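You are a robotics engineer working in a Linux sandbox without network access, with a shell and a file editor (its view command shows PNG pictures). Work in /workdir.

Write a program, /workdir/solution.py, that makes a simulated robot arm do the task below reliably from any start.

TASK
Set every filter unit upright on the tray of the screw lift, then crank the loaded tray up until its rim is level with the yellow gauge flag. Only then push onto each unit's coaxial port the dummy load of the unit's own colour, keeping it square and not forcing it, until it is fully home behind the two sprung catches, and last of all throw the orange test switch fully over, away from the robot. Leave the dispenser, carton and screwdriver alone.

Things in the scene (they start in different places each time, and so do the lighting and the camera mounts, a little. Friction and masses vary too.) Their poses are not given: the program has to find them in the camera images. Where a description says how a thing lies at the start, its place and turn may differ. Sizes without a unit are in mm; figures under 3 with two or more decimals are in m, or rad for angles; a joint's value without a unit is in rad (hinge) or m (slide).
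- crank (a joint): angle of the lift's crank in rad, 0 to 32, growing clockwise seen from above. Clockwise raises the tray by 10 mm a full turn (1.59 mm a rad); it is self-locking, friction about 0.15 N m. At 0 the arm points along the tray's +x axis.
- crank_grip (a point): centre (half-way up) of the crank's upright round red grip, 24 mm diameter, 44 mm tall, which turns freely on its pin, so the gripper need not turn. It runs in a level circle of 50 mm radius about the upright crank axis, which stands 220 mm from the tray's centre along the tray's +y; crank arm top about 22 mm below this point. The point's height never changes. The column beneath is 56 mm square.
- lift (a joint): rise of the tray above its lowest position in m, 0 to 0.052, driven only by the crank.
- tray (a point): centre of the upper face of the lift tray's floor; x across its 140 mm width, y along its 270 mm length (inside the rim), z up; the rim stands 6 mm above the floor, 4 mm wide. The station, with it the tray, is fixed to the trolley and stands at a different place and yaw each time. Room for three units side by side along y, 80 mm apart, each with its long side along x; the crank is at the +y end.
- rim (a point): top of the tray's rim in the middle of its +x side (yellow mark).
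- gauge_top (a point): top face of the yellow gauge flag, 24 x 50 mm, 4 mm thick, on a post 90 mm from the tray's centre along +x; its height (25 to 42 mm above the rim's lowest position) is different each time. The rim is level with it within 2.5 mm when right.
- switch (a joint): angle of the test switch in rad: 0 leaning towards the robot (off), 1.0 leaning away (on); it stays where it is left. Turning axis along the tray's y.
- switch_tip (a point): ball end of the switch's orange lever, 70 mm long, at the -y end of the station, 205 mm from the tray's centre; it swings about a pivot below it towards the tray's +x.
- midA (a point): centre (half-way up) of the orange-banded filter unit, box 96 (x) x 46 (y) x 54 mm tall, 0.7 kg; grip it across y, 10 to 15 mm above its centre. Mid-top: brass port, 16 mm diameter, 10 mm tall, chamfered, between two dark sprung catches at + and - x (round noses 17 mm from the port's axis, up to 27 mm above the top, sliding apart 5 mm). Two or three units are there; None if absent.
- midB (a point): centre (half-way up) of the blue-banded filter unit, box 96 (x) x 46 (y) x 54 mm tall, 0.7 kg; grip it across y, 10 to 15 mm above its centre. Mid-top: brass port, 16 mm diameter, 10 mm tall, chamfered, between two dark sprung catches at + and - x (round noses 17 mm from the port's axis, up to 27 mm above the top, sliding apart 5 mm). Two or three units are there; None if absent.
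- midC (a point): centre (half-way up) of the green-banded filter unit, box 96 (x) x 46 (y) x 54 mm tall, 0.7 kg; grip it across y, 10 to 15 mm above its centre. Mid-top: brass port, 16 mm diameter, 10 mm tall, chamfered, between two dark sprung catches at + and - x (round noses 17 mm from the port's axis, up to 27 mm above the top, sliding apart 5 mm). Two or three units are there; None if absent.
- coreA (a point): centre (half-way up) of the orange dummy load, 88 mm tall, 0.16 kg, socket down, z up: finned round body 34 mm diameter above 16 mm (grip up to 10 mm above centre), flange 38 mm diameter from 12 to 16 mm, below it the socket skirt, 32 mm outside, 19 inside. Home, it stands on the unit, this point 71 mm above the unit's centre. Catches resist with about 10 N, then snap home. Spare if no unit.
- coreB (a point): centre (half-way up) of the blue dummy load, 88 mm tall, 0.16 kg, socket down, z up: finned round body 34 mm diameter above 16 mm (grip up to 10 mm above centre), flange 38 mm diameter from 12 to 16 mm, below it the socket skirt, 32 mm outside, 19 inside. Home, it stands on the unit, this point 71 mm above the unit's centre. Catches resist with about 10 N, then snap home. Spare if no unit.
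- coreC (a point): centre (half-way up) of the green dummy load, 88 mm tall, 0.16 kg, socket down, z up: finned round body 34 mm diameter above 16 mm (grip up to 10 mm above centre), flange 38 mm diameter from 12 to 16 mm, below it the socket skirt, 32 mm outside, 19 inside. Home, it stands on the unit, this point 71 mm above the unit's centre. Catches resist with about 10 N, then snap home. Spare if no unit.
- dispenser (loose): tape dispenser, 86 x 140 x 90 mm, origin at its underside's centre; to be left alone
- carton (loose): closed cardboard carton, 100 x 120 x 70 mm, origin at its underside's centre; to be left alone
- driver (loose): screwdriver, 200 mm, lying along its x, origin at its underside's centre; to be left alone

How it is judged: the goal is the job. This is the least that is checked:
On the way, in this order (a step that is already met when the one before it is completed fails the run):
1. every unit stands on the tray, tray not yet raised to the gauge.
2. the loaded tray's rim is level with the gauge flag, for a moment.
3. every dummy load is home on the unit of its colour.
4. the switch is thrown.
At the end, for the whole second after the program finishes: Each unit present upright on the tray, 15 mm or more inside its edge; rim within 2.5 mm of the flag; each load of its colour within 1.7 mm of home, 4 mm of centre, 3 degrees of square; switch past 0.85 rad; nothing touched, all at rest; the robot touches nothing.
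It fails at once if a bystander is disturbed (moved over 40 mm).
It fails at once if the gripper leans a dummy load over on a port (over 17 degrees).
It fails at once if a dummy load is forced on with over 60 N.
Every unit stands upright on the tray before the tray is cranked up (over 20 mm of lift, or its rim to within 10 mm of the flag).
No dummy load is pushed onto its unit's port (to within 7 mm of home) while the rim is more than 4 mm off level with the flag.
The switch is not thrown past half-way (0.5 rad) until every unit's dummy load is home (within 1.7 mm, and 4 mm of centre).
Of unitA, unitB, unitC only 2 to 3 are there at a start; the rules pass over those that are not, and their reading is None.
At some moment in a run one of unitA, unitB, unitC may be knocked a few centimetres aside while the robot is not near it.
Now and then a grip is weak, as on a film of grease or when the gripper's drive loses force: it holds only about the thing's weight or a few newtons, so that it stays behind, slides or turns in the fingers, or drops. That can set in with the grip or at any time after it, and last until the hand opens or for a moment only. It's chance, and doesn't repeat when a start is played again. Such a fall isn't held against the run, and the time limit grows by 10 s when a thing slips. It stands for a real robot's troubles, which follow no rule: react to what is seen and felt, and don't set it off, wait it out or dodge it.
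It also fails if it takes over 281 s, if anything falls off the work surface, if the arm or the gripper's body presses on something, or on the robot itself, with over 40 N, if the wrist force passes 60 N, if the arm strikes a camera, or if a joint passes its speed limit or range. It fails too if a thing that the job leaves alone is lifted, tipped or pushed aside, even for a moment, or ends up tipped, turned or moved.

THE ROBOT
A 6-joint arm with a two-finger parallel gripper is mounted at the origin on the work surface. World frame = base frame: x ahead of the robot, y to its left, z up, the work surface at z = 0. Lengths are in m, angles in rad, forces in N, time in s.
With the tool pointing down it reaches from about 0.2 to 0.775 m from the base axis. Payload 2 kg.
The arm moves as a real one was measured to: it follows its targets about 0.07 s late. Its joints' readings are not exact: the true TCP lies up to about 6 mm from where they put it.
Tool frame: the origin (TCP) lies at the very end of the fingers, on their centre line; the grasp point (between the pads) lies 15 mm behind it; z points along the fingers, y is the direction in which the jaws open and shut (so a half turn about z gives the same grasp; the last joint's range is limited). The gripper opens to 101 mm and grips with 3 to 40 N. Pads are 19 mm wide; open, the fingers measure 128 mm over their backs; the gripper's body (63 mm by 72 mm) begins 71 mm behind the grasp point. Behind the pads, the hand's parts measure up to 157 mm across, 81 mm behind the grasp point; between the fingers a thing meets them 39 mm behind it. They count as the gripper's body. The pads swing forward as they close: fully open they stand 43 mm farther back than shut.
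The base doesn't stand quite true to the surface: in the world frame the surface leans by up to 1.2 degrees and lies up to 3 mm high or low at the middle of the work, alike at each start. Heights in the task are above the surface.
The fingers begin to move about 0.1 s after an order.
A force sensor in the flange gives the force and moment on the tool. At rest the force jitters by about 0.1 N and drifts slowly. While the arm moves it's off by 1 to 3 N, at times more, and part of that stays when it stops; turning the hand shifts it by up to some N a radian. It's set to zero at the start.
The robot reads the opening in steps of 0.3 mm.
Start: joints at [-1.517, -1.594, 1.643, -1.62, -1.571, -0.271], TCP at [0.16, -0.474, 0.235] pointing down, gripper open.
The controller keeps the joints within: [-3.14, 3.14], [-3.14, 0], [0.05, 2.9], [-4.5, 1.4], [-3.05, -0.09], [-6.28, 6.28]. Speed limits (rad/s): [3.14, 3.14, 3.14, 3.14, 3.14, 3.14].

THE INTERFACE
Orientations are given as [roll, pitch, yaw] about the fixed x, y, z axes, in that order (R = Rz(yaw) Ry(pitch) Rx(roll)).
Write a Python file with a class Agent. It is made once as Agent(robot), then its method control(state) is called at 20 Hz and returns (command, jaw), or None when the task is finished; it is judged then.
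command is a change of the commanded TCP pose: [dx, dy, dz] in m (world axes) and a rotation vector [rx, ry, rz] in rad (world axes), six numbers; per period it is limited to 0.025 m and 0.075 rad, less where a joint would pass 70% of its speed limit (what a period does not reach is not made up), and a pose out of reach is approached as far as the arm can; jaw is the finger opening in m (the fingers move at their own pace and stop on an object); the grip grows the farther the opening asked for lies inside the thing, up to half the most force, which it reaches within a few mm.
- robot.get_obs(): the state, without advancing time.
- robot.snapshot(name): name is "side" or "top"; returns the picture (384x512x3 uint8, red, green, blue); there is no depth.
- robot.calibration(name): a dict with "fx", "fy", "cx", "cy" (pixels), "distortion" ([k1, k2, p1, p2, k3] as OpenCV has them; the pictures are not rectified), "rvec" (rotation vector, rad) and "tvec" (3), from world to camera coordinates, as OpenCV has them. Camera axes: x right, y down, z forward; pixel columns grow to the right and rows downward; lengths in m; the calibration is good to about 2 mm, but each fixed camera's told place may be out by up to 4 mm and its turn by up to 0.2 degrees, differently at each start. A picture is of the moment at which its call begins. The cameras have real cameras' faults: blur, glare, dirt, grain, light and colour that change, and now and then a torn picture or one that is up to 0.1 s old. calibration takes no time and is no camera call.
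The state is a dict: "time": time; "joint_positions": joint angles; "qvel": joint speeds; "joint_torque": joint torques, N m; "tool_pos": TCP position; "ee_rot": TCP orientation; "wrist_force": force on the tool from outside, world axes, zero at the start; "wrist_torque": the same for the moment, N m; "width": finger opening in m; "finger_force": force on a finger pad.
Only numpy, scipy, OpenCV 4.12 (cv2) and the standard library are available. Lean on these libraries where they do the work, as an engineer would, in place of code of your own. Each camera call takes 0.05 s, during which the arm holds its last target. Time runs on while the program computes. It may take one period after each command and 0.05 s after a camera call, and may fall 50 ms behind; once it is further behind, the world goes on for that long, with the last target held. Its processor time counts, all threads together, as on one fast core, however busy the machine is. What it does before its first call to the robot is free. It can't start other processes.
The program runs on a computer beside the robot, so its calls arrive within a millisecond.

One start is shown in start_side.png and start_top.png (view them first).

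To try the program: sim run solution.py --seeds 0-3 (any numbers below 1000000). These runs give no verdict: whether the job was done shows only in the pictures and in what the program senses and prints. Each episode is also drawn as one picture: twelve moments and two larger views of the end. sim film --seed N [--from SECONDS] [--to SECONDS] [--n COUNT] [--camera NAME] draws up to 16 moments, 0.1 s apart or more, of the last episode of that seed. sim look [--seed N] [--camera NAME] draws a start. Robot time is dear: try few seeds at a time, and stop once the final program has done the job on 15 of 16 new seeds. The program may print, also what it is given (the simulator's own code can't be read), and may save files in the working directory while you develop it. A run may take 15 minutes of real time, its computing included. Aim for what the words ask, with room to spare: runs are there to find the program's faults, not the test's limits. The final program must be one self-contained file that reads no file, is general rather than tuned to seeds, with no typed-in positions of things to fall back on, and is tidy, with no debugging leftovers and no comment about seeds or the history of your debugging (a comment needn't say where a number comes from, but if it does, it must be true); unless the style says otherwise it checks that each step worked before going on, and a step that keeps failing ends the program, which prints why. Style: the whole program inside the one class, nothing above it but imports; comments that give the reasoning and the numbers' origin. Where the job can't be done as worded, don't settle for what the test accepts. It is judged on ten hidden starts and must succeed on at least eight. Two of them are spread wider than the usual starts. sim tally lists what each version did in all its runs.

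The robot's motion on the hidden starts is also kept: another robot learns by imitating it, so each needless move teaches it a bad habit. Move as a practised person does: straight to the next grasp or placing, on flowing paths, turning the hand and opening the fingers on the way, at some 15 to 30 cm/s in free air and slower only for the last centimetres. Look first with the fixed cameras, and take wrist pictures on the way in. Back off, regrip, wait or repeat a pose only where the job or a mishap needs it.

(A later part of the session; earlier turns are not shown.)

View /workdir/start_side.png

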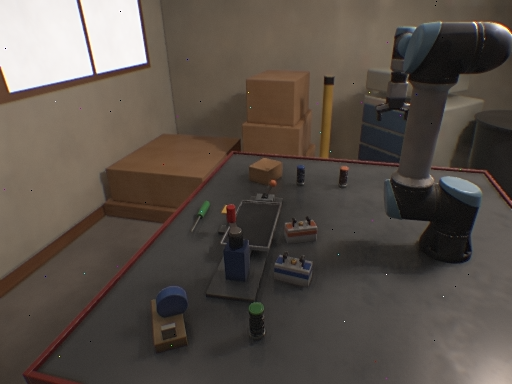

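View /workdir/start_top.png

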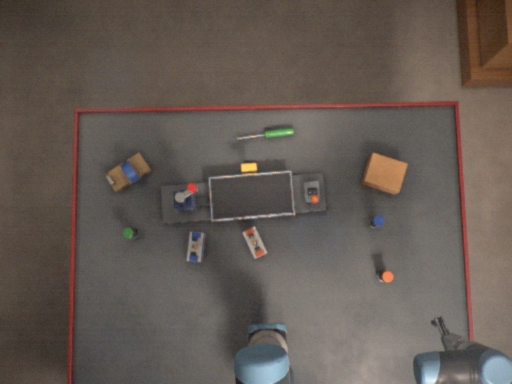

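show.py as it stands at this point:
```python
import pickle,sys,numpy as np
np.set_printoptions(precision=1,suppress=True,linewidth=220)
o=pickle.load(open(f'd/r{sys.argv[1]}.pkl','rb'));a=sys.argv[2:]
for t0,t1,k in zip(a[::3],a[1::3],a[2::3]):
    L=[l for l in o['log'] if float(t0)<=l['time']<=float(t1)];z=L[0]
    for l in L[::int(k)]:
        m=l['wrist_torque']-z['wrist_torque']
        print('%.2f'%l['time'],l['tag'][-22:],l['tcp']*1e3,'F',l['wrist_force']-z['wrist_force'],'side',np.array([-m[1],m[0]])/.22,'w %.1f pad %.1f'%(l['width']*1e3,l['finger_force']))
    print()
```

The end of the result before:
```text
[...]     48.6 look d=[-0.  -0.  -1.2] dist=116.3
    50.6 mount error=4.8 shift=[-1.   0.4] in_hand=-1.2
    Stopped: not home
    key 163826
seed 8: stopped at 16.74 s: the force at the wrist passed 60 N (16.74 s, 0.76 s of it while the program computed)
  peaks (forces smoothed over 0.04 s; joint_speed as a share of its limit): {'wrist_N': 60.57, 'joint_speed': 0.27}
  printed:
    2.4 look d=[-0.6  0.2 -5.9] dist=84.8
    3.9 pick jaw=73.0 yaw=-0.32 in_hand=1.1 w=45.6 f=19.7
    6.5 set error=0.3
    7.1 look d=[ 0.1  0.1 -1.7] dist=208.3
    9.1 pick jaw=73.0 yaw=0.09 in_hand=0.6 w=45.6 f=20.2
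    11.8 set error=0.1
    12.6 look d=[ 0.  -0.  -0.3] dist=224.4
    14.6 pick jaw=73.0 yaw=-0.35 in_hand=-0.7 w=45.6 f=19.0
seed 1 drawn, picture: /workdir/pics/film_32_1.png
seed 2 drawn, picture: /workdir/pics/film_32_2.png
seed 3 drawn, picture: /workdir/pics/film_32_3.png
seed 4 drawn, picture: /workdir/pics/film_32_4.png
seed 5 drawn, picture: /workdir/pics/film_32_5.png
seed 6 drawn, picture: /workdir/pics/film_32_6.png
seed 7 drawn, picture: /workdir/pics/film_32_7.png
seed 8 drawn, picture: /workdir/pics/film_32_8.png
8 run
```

```bash
cd /workdir; echo S3; python3 show.py 571571 3.9 6.3 2; echo S4; python3 show.py 171528 35 39.1 2; echo S6; python3 show.py 857367 29.6 31 1; echo S7; python3 show.py 163826 46.9 47.8 2 49.4 51 1; python3 - <<'E'
import pickle,cv2,numpy as np
c=lambda im:cv2.resize(im[120:280,140:380,::-1],None,fx=2.6,fy=2.6,interpolation=cv2.INTER_CUBIC)
rows=[]
for k,ts in (('571571',(7,34.6,43.5)),('857367',(26.7,28.7)),('163826',(39.5,45.1)),('171528',(34,36.6))):
    o=pickle.load(open(f'/workdir/d/r{k}.pkl','rb'))
    r=[c(next(p for p in o['pics'] if p[0]>t)[3]) for t in ts]
    if len(r)<3:r.append(c(o['end']['side']))
    rows.append(np.hstack(r))
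    if k=='857367':
      for t,n,v in o['notes']:
        if n in('check','cand') and t>20: print(t,n,v)
cv2.imwrite('/workdir/d/a.png',np.vstack(rows))
E
sim film --seed 8 --from 14.4 --to 16.74 --n 12 --camera side
```

View /workdir/d/a.png

View /workdir/pics/film_32_8.png

```text
S3
3.92 set_unit/pick/close [ 451.6 -149.6   27.1] F [0. 0. 0.] side [-0.  0.] w 45.6 pad 18.6
4.03 set_unit/travel/follow [ 451.6 -149.7   27.1] F [ 0.1 -0.1 -1.3] side [0.5 0.1] w 45.6 pad 18.6
4.12 set_unit/travel/follow [ 451.3 -149.6   27.4] F [  1.3  -3.5 -14.3] side [ 2.  -4.4] w 45.6 pad 21.6
4.22 set_unit/travel/follow [ 450.7 -149.3   31.7] F [  1.9  -3.2 -15.6] side [ 2.1 -4. ] w 45.6 pad 21.8
4.33 set_unit/travel/follow [ 450.7 -149.4   44.9] F [  1.6  -3.7 -16.1] side [ 2.1 -4. ] w 45.6 pad 21.8
4.42 set_unit/travel/follow [ 450.9 -149.5   64. ] F [  1.8  -2.8 -13.6] side [ 2.2 -4.1] w 45.6 pad 21.8
4.53 set_unit/travel/follow [ 451.1 -149.6   84.1] F [  1.6  -3.  -13.4] side [ 2.  -4.1] w 45.6 pad 21.8
4.62 set_unit/travel/follow [ 452.8 -149.5  103.1] F [ -0.8  -2.1 -12.3] side [ 0.3 -4.2] w 45.6 pad 21.9
4.72 set_unit/travel/follow [ 462.5 -148.5  116.5] F [-0.5 -3.3 -7.7] side [ 0.4 -5.1] w 45.6 pad 20.4
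4.83 set_unit/travel/follow [ 483.6 -145.8  121.3] F [ -0.5  -2.4 -12.7] side [ 0.8 -4.2] w 45.0 pad 34.7
4.92 set_unit/travel/follow [ 510.5 -142.3  121.6] F [  1.9  -3.5 -14.7] side [ 2.1 -4. ] w 45.0 pad 34.7
5.03 set_unit/travel/follow [ 538.2 -138.7  121.4] F [  2.7  -3.5 -13.9] side [ 2.2 -4. ] w 45.0 pad 34.7
5.12 set_unit/travel/follow [ 565.9 -135.2  121.2] F [  2.6  -3.7 -13.3] side [ 2.8 -4. ] w 45.0 pad 34.7
5.22 set_unit/travel/follow [ 590.2 -132.1  119.2] F [  4.   -4.2 -12.3] side [ 4.9 -3.7] w 45.0 pad 34.7
5.33 set_unit/travel/follow [ 603.9 -130.3  111.5] F [  4.4  -3.6 -11.7] side [ 4.9 -3.7] w 45.0 pad 34.7
5.42 set_unit/travel/follow [ 606.9 -129.8   99. ] F [  2.4  -2.9 -13.2] side [ 2.9 -3.9] w 45.0 pad 34.7
5.53 set_unit/travel/follow [ 606.8 -129.7   88.1] F [  2.3  -2.8 -14.5] side [ 2.4 -4.1] w 45.0 pad 34.7
5.62 set_unit/press [ 606.8 -129.8   81.2] F [  2.3  -3.3 -13.8] side [ 2.3 -4.1] w 45.0 pad 34.6
5.72 set_unit/release [ 607.1 -129.9   79.1] F [-0.5 -2.5 -4.2] side [-1.1 -2.1] w 45.3 pad 27.9
5.88 set_unit/release [ 607.3 -130.    80.6] F [ 2.2 -2.8 -4.8] side [ 2.2 -4.1] w 50.1 pad 0.0
5.97 nd_clear/travel/follow [ 607.5 -130.1   81.1] F [ 2.2 -3.  -5.4] side [ 2.2 -4.1] w 61.6 pad 0.0
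6.08 nd_clear/travel/follow [ 607.3 -130.    83. ] F [ 2.1 -2.8 -6. ] side [ 2.2 -4. ] w 61.9 pad 0.0
6.17 nd_clear/travel/follow [ 607.2 -129.9   91.8] F [ 1.6 -3.5 -6.3] side [ 2.2 -4.1] w 61.9 pad 0.0
6.28 nd_clear/travel/follow [ 607.4 -130.   108.8] F [ 1.8 -2.7 -6. ] side [ 2.1 -4.1] w 61.9 pad 0.0

S4
35.02 mount_load/pick/close [410.6 240.8  38. ] F [0. 0. 0.] side [-0.  0.] w 43.4 pad 0.0
35.12 mount_load/pick/close [410.8 240.5  38.1] F [-0.7 -2.5  3.3] side [-1.  -4.5] w 33.8 pad 18.9
35.22 unt_load/travel/follow [410.7 240.5  38.1] F [-0.9 -2.2  2.9] side [-0.9 -4.2] w 33.8 pad 18.8
35.32 unt_load/travel/follow [410.6 240.7  38.5] F [ 0.  -0.2 -2.2] side [-0.1 -0.1] w 33.2 pad 25.6
35.42 unt_load/travel/follow [410.2 240.7  43.2] F [-0.8  0.2 -3.6] side [-0.1 -0.1] w 33.2 pad 25.6
35.52 unt_load/travel/follow [410.2 240.7  56.5] F [-0.2 -0.1 -2.8] side [-0.1 -0.1] w 33.2 pad 25.6
35.62 unt_load/travel/follow [410.5 240.7  75.6] F [ 0.6  0.6 -1.6] side [-0.1 -0.1] w 33.2 pad 25.6
35.72 unt_load/travel/follow [410.6 240.7  95.7] F [ 0.5  0.1 -1.9] side [-0. -0.] w 33.2 pad 25.6
35.82 unt_load/travel/follow [411.7 239.8 115.3] F [-0.1  0.4 -1.7] side [-0.7  0.5] w 33.2 pad 25.6
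35.92 unt_load/travel/follow [417.9 233.6 132.5] F [-0.9  0.8 -1.8] side [-1.1  0.9] w 33.2 pad 25.6
36.02 unt_load/travel/follow [431.6 219.8 145.9] F [-0.6 -0.9 -1.3] side [-0.5  0.4] w 33.2 pad 25.6
36.12 unt_load/travel/follow [449.1 202.  157.5] F [-1.1  1.3 -2.1] side [-0.1 -0. ] w 33.2 pad 25.6
36.22 unt_load/travel/follow [467.  183.8 168.9] F [-0.   1.1 -2. ] side [-0.  0.] w 33.2 pad 25.6
36.32 unt_load/travel/follow [485.  165.6 180.3] F [-0.5  1.3 -1.5] side [-0.3  0.1] w 33.2 pad 25.6
36.42 unt_load/travel/follow [503.  147.4 191.8] F [-0.6 -0.  -0.9] side [-0.2 -0. ] w 33.2 pad 25.6
36.52 unt_load/travel/follow [520.9 129.2 203.2] F [-2.   0.8 -1.7] side [-0.3  0. ] w 33.2 pad 25.6
36.62 unt_load/travel/follow [539.  111.1 214.5] F [-0.6  0.4 -0.9] side [-0.2  0. ] w 33.2 pad 25.6
36.77 unt_load/travel/follow [560.2  89.4 224.6] F [-2.7  2.9 -2.1] side [-2.3  2.2] w 33.2 pad 25.6
36.87 unt_load/travel/follow [576.3  73.4 228. ] F [-1.5  0.9 -1.3] side [-0.4  0.2] w 33.2 pad 25.6
36.97 unt_load/travel/follow [595.9  53.5 228.7] F [-0.1  0.1 -1.8] side [-0.3 -0. ] w 33.2 pad 25.6
37.07 unt_load/travel/follow [614.9  34.2 228.1] F [ 1.7  0.3 -3.3] side [ 0.4 -0.5] w 33.2 pad 25.6
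37.17 unt_load/travel/follow [629.1  19.6 224.5] F [ 0.9 -1.4 -1.4] side [ 0.9 -1.2] w 33.2 pad 25.6
37.27 unt_load/travel/follow [634.8  13.7 217.5] F [-0.7  0.  -0.7] side [ 0.3 -0.6] w 33.2 pad 25.6
37.37 unt_load/travel/follow [635.6  13.  210.8] F [ 0.2  0.8 -1.7] side [-0. -0.] w 33.2 pad 25.6
37.47 mount_load/press [635.5  13.1 206. ] F [ 0.   0.4 -1.5] side [-0. -0.] w 33.2 pad 25.6
37.57 mount_load/press [635.6  13.1 203.3] F [-0.1  0.5 -1.2] side [-0.  0.] w 33.2 pad 25.6
37.67 mount_load/press [635.6  13.1 200.9] F [-0.   0.4 -1.6] side [-0.1 -0. ] w 33.2 pad 25.6
37.77 mount_load/press [635.6  13.2 198.4] F [ 0.7  0.1 -1.4] side [-0.1 -0. ] w 33.2 pad 25.6
37.87 mount_load/press [635.6  13.1 195.9] F [-0.3 -0.5 -1.9] side [-0.1 -0.1] w 33.2 pad 25.6
37.97 mount_load/press [635.6  13.1 193.4] F [-0.2 -0.2 -1.5] side [-0.2 -0.1] w 33.2 pad 25.6
38.07 mount_load/press [635.6  13.1 190.9] F [-0.1 -0.3 -1. ] side [-0.1 -0.1] w 33.2 pad 25.6
38.17 mount_load/press [635.7  13.1 188.6] F [-0.8 -0.1  4. ] side [-0.7  0.2] w 33.2 pad 26.1
38.27 mount_load/press [635.8  13.1 186.5] F [-0.  -0.2  4.5] side [-0.2  0.2] w 33.2 pad 26.1
38.37 mount_load/press [635.8  13.1 184.1] F [ 0.4 -0.3  4. ] side [-0.   0.2] w 33.2 pad 26.1
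38.47 mount_load/press [635.8  13.1 181.9] F [0.  0.5 7.2] side [-0.2  0.3] w 33.2 pad 25.7
38.57 mount_load/press [635.8  13.1 179.6] F [0.  0.1 3.3] side [-0.4 -0. ] w 33.2 pad 25.5
38.67 mount_load/press [635.6  13.1 177.1] F [-0.1  0.1  2. ] side [-0.2 -0. ] w 33.2 pad 25.4
38.77 mount_load/press [635.6  13.1 174.5] F [-0.3  1.2  0.8] side [-0.1  0.1] w 33.2 pad 25.4
38.87 mount_load/press [635.5  13.1 171.8] F [-1.3  0.4 -2.3] side [-0.1 -0. ] w 33.2 pad 25.1
38.97  [635.6  13.1 169.4] F [-0.6  0.4  7.2] side [-0.4  0.4] w 33.2 pad 25.5

S6
29.62 mount_load/press [564.9 104.2 202.2] F [0. 0. 0.] side [-0.  0.] w 33.2 pad 19.6
29.68 mount_load/press [564.9 104.3 201. ] F [-0.8 -0.2  0.4] side [-0.1 -0.1] w 33.2 pad 19.6
29.73 mount_load/press [564.9 104.3 199.7] F [-0.8 -0.7  0.6] side [-0.1 -0.3] w 33.2 pad 19.6
29.77 mount_load/press [564.9 104.3 198.5] F [-1.1 -0.8  1.2] side [-0.2 -0.4] w 33.2 pad 19.6
29.82 mount_load/press [564.9 104.3 197.2] F [-1.2 -0.5  1.2] side [-0.2 -0.3] w 33.2 pad 19.6
29.88 mount_load/press [564.9 104.3 196. ] F [-1.1 -0.1  1.4] side [-0.2 -0.3] w 33.2 pad 19.6
29.93 mount_load/press [564.9 104.3 194.8] F [-2.   0.3  1.1] side [-0.3 -0.2] w 33.2 pad 19.6
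29.98 mount_load/press [564.9 104.2 193.5] F [-1.1  0.4  1.7] side [ 0.1 -0.2] w 33.2 pad 19.6
30.02 mount_load/press [564.9 104.3 192.3] F [-0.8  0.5  1.6] side [ 0.4 -0.1] w 33.2 pad 19.6
30.07 mount_load/press [564.9 104.3 191. ] F [-1.   0.1  0.7] side [ 0.4 -0.2] w 33.2 pad 19.6
30.12 mount_load/press [564.9 104.3 189.8] F [-1.1  0.1  1. ] side [ 0.3 -0.2] w 33.2 pad 19.6
30.18 mount_load/press [565.  104.2 188.6] F [-0.8 -0.1  4.4] side [ 0.3 -0.3] w 33.2 pad 19.9
30.23 mount_load/press [565.3 104.2 187.7] F [-1.1 -0.3 10.8] side [-0.4 -0.2] w 33.2 pad 20.5
30.27 mount_load/press [565.5 104.2 186.7] F [ 1.4 -1.1  6.1] side [ 3.1 -1. ] w 33.2 pad 20.1
30.32 mount_load/press [565.5 104.1 185.6] F [ 1.7 -1.7  3.9] side [ 4.2 -1.4] w 33.2 pad 19.9
30.38 mount_load/press [565.6 104.1 184.4] F [ 1.2 -2.2  3.3] side [ 4.  -1.5] w 33.2 pad 19.9
30.43 mount_load/press [565.8 104.  183.2] F [-0.6 -1.4 12.9] side [ 1.4 -1.7] w 33.2 pad 20.6
30.48 mount_load/press [566.2 103.9 182.7] F [-1.7 -1.1 20.8] side [-1.7 -1.8] w 33.2 pad 21.3
30.52 mount_load/press [566.5 103.8 182.4] F [-3.1 -1.9 25.2] side [-3.1 -2.6] w 33.2 pad 21.7
30.57  [566.3 103.7 182.6] F [-1.5 -1.1 11.7] side [-0.5 -1.6] w 33.2 pad 20.5

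S7
46.93 mount_load/pick/close [ 324.5 -307.1   38. ] F [0. 0. 0.] side [-0.  0.] w 49.8 pad 0.0
47.03 mount_load/pick/close [ 324.5 -307.1   38. ] F [0.1 0.9 0.5] side [0.2 1.6] w 37.0 pad 0.5
47.13 mount_load/pick/close [ 324.6 -306.8   38. ] F [0.2 3.5 3.7] side [0.2 5.5] w 34.5 pad 17.7
47.23 unt_load/travel/follow [ 324.6 -306.8   38.1] F [0.4 3.1 2.8] side [0.3 4.9] w 34.5 pad 17.6
47.33 unt_load/travel/follow [ 324.3 -306.8   39.9] F [ 0.3  0.1 -1.4] side [-0.1  0.1] w 33.8 pad 19.1
47.43 unt_load/travel/follow [ 324.2 -306.7   48.8] F [-0.  -0.4 -3.9] side [-0.   0.1] w 33.8 pad 19.1
47.53 unt_load/travel/follow [ 324.3 -306.8   65.7] F [ 0.9  0.3 -3.2] side [0.1 0.1] w 33.8 pad 19.1
47.63 unt_load/travel/follow [ 324.4 -307.    85.6] F [ 1.2  1.1 -2.5] side [-0.   0.1] w 33.8 pad 19.1
47.73 unt_load/travel/follow [ 324.7 -307.   105.6] F [ 1.   0.3 -1.9] side [-0.3 -0.1] w 33.8 pad 19.1

49.43 mount_load/press [ 589.  -160.2  190.3] F [0. 0. 0.] side [-0.  0.] w 33.8 pad 19.0
49.48 mount_load/press [ 589.  -160.3  189.1] F [-0.8 -0.5 -0.4] side [-0. -0.] w 33.8 pad 19.0
49.53 mount_load/press [ 589.  -160.3  187.9] F [-1.1 -0.5 -0.9] side [-0.2 -0. ] w 33.8 pad 19.0
49.58 mount_load/press [ 589.  -160.3  186.7] F [-1.6  0.3  0.3] side [-0.7  0.2] w 33.8 pad 19.0
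49.63 mount_load/press [ 589.  -160.3  185.4] F [-1.5  0.2 -0. ] side [-1.2  0.3] w 33.8 pad 19.0
49.68 mount_load/press [ 588.9 -160.3  184.1] F [-1.2 -0.2 -0. ] side [-1.2  0.2] w 33.8 pad 19.0
49.73 mount_load/press [ 588.9 -160.3  182.9] F [-0.5 -0.4 -0.1] side [-1.2  0.2] w 33.8 pad 19.0
49.78 mount_load/press [ 588.8 -160.2  181.6] F [-0.2 -0.4 -0.1] side [-1.   0.2] w 33.8 pad 19.0
49.83 mount_load/press [ 588.8 -160.2  180.4] F [-1.2  0.1  1.6] side [-1.8  0.5] w 33.8 pad 19.1
49.88 mount_load/press [ 588.8 -160.3  179.4] F [-2.  1.  5.] side [-2.6  2.6] w 33.5 pad 17.4
49.93 mount_load/press [ 588.9 -160.1  178.3] F [-2.5  0.7  5.9] side [-2.8  2.7] w 33.5 pad 17.1
49.98 mount_load/press [ 588.7 -160.1  177.2] F [-2.  -0.1  2.7] side [-2.4  1.1] w 33.5 pad 17.7
50.03 mount_load/press [ 588.6 -160.   175.9] F [-2.  -0.9  3.3] side [-2.2  0.2] w 33.5 pad 17.7
50.08 mount_load/press [ 588.5 -160.   174.7] F [-2.3 -1.   2. ] side [-2.   0.2] w 33.5 pad 17.8
50.13 mount_load/press [ 588.4 -160.   173.4] F [-1.7 -1.3  2.6] side [-1.9  0. ] w 33.5 pad 17.8
50.18 mount_load/press [ 588.3 -160.   172.1] F [-1.6 -1.6  2.6] side [-1.7 -0.1] w 33.5 pad 17.8
50.23 mount_load/press [ 588.2 -160.   170.9] F [-1.9 -0.5  2.1] side [-1.7  0. ] w 33.5 pad 17.9
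50.28 mount_load/press [ 588.1 -160.   169.6] F [-1.2  0.3  1.8] side [-1.4 -0.1] w 33.5 pad 18.1
50.33 mount_load/press [ 588.  -160.   168.2] F [-0.9 -0.4  0.2] side [-1.1 -0.3] w 33.5 pad 18.4
50.38 mount_load/press [ 587.9 -160.   166.9] F [-2.2 -0.8  6.4] side [-2.6 -0.4] w 33.5 pad 18.7
50.43 mount_load/press [ 588.1 -160.   166.2] F [-3.1  1.8 13.6] side [-4.4  3. ] w 33.5 pad 18.1
50.48 mount_load/press [ 588.2 -160.   165.7] F [-3.8  2.8 18.3] side [-5.1  3.6] w 33.5 pad 18.3
50.53 mount_load/press [ 588.3 -160.1  165.4] F [-3.9  2.8 21.3] side [-4.9  3.4] w 33.5 pad 18.5
50.58  [ 588.1 -159.9  165.6] F [-2.   0.9 10.6] side [-2.1  0.9] w 33.5 pad 17.6

26.825 check {'colour': 'green', 'unit': True, 'pose': array([ 0.56503856,  0.11317306, -0.01272958]), 'q': np.float64(0.5138141215948426), 'tint': np.float32(0.37084603), 'lum': array([0.43964254, 1.00083696, 0.63765197, 1.58455795])}
26.825 cand {'colour': 'green', 's': np.float64(0.7105728748189157)}
26.825 check {'colour': 'green', 'unit': True, 'pose': array([ 0.56407342,  0.11344256, -0.01309553]), 'q': np.float64(0.6607025736065937), 'tint': np.float32(0.44512072), 'lum': array([0.47406812, 0.95191374, 0.66768084, 1.59369858])}
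26.825 cand {'colour': 'green', 's': np.float64(0.37263232896741405)}
28.775 check {'colour': 'green', 'unit': True, 'pose': array([ 0.56363067,  0.11332088, -0.01864058]), 'q': np.float64(0.5180925215032754), 'tint': np.float32(0.50209296), 'lum': array([0.61063076, 1.22983797, 0.866184  , 1.96347551])}
28.775 cand {'colour': 'green', 's': np.float64(0.7124348657729015)}
28.775 check {'colour': 'green', 'unit': True, 'pose': array([ 0.56330226,  0.11355681, -0.01544666]), 'q': np.float64(0.6677234112103538), 'tint': np.float32(0.55593747), 'lum': array([0.62524491, 1.30061321, 0.92594576, 2.03275251])}
28.775 cand {'colour': 'green', 's': np.float64(0.404975020171895)}
picture: /workdir/pics/part_2_8.png
```

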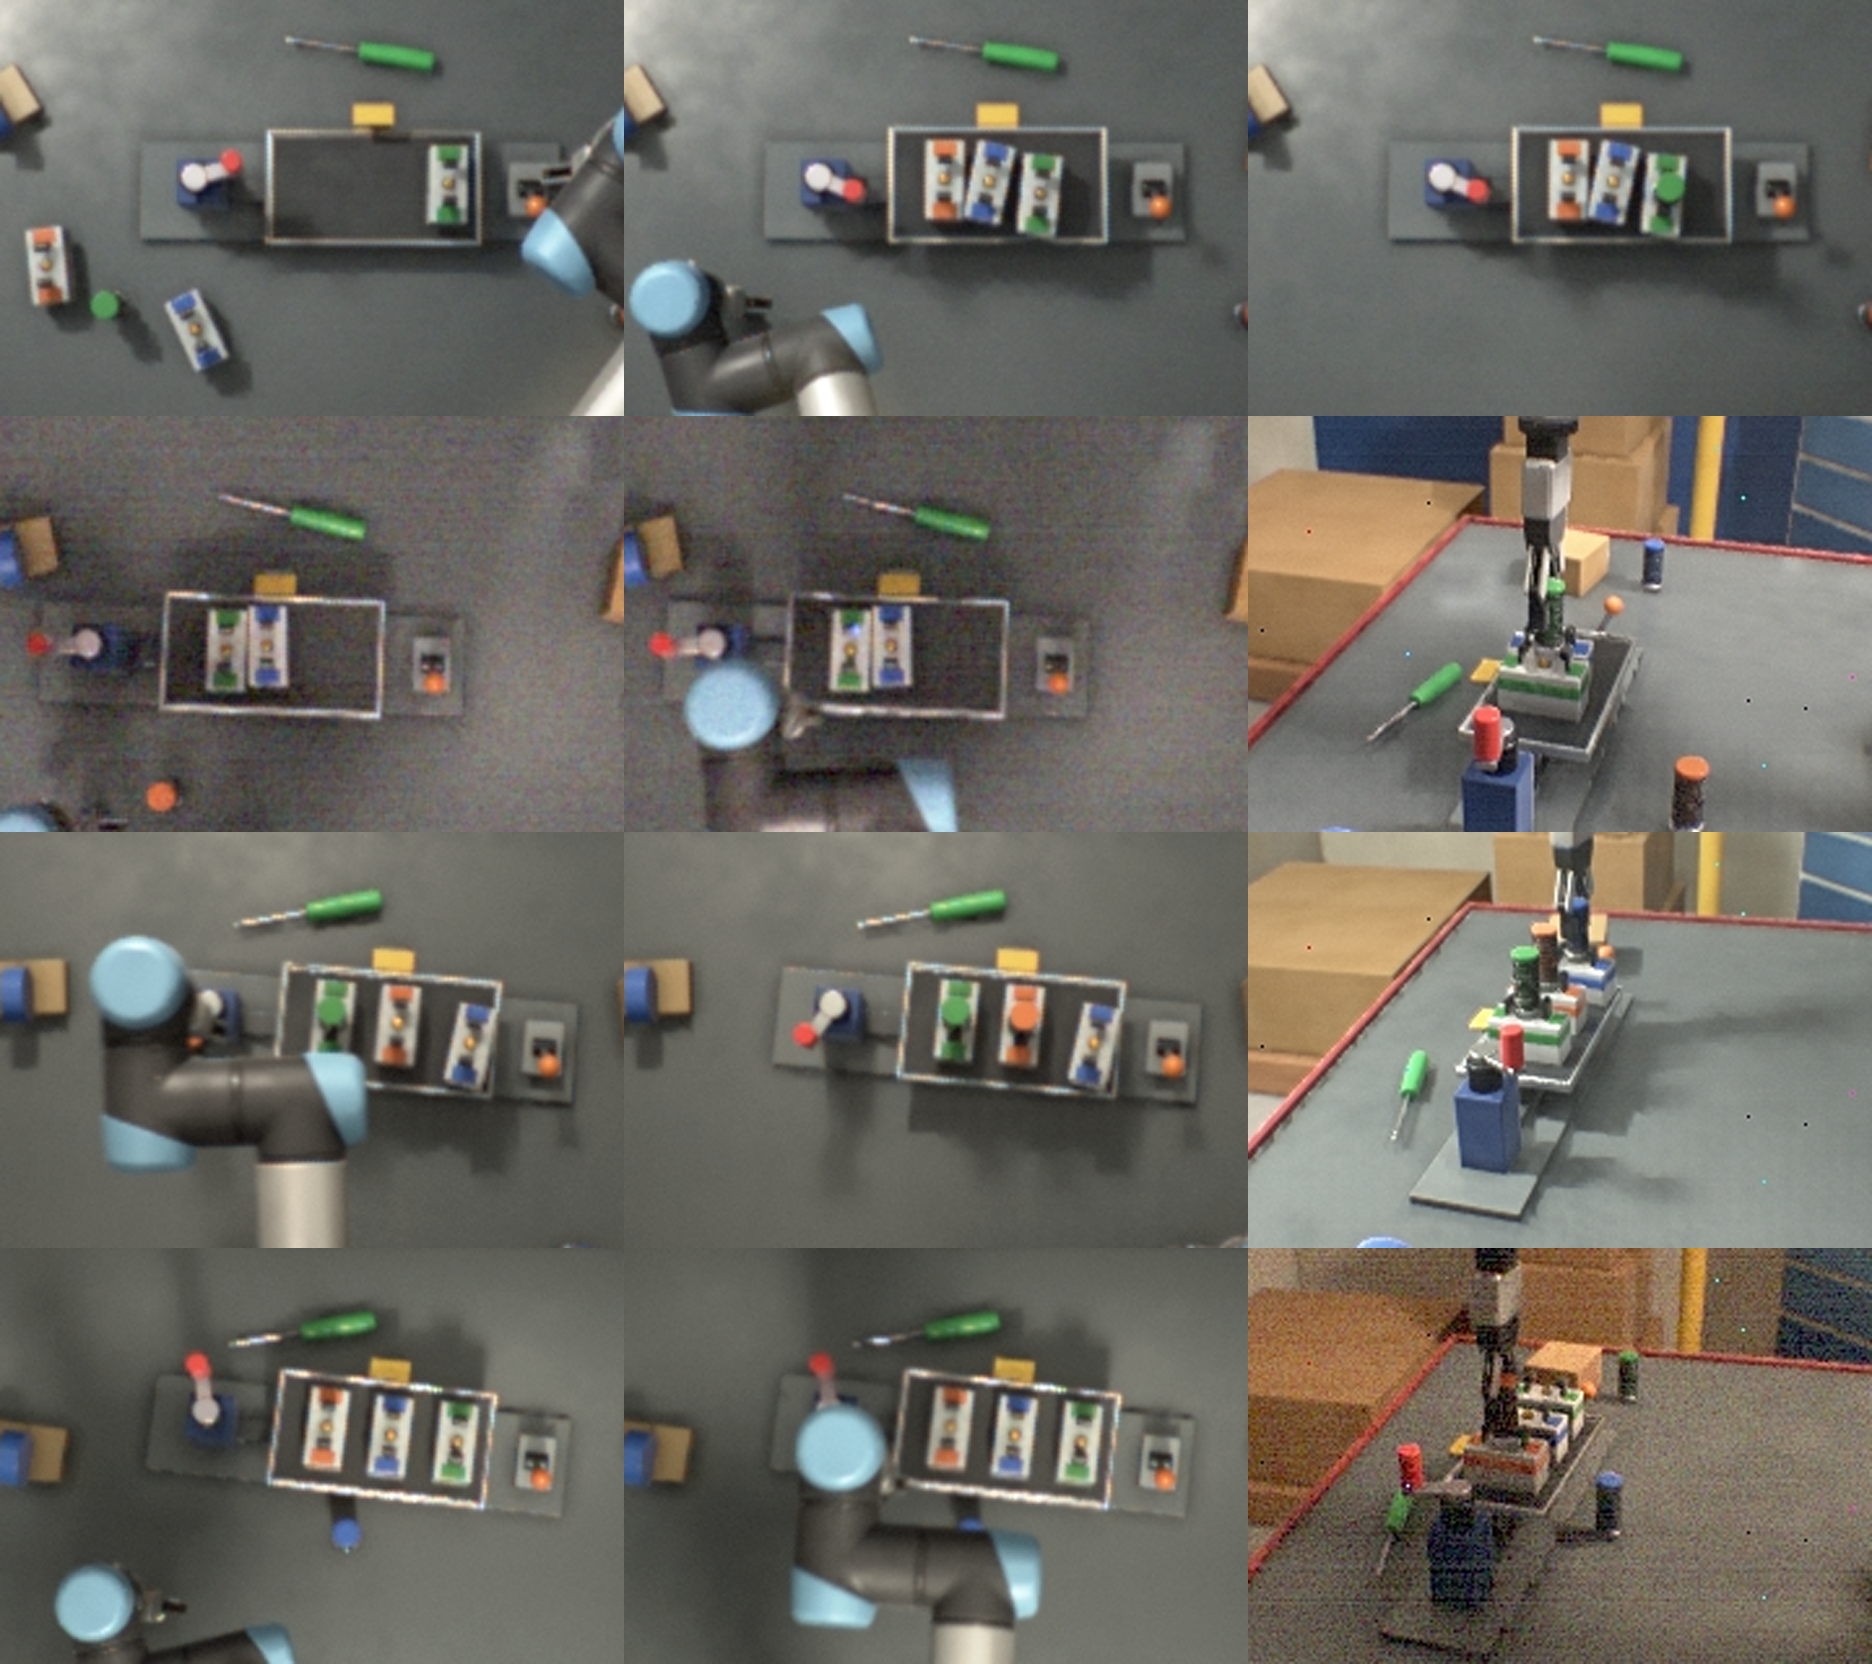

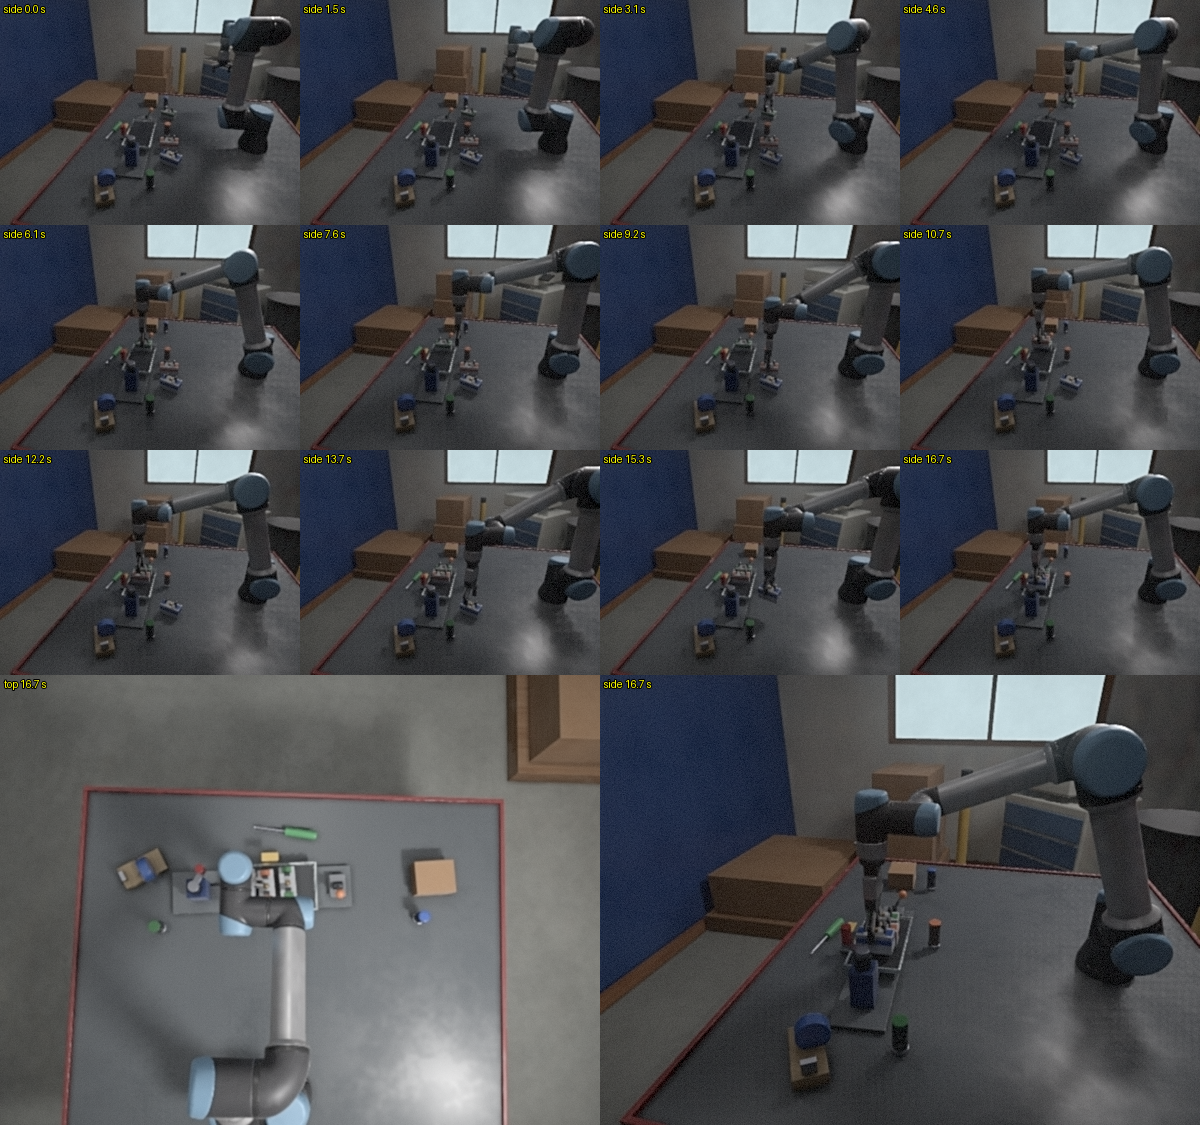

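```bash
cd /workdir; cat > exp.py <<'E'

Dev = Agent
class Agent(Dev):
    def run(s):
        s.survey()
        u = s.units[0]; L = s.loads['green']
        for w in (.038, .05):
            yield from s.travel([*s.to_arm(L.pose[:2]), .040], 0, jaw=.06)
            s.sight_hand(s.picture())
            yield from s.follow([[*s.to_arm(L.pose[:2]), .040]], [.05]); s.jaw = w
            for i in range(8): yield s.step(s.pos)
            r = yield from s.press(5, .01, .012); print('palm load', w, r, s.contact_z)
        s.jaw = .06
        yield from s.travel([*s.to_arm(u.pose[:2]), .03], u.pose[2], jaw=.07)
        r = yield from s.press(5, .002, .012); print('palm unit', r, s.contact_z)
        yield from s.travel([*s.to_arm(u.pose[:2]), .055], u.pose[2], jaw=.03)
        r = yield from s.close(.016); print('port', r, s.width, s.t)
        for d in ((0, -.04, 0), (.03, 0, 0), (-.02, .03, 0)):
            yield from s.follow([s.pos + d], [.05])
        yield from s.release(.03); u.pose[:2] += (.01, -.01)
        for c, to in (('green', (.35, -.2, .16)), ('blue', (.45, -.25, .2)), ('orange', (.4, .35, .2))):
            L = s.loads[c]
            yield from s.pick(L, s.LOAD_WIDTH, s.LOAD_HANG, also=u)
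            yield from s.follow([s.pos + (0, 0, .12)], [.2])
            g = s.follow([to], [.2])
            for c_ in g:
                yield c_
                if np.linalg.norm(s.pos - to) < .07: s.jaw = .05; s.held = None
        yield from s.travel([.2, -.45, .25], 0)
        for i in range(4):
            for j in range(15): yield s.step(s.pos)
            s.picture(3); s.robot.snapshot('side')
E
cat solution.py tail.py exp.py > dev.py; sim run dev.py --seeds 1; python3 - <<'E'
import pickle,cv2,numpy as np
o=pickle.load(open('/workdir/d/r876562.pkl','rb'))
P=o['pics']
a=cv2.resize(np.mean([p[3] for p in P[-4:-1]],0).astype(np.uint8)[120:340,80:450,::-1],None,fx=4,fy=4,interpolation=cv2.INTER_CUBIC)
b=cv2.resize(P[-1][3][140:360,100:470,::-1],None,fx=4,fy=4,interpolation=cv2.INTER_CUBIC)
cv2.imwrite('/workdir/d/a.png',np.vstack([a,b]))
E
cp d/r876562.pkl d/fallen1.pkl
```

View /workdir/d/a.png

```text
seed 1: stopped at 15.96 s: the force at the wrist passed 60 N (15.96 s, 0.79 s of it while the program computed)
  peaks (forces smoothed over 0.04 s; joint_speed as a share of its limit): {'wrist_N': 61.76, 'joint_speed': 0.29}
  printed:
    palm load 0.038 None 0.02738917993862561
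    palm load 0.05 None 0.019609421535737106
    palm unit nothing was felt where it should be 0.0026988097340610194
    port None 0.013717 15.4917
seed 1 drawn, picture: /workdir/pics/film_33_1.png
1 run
```

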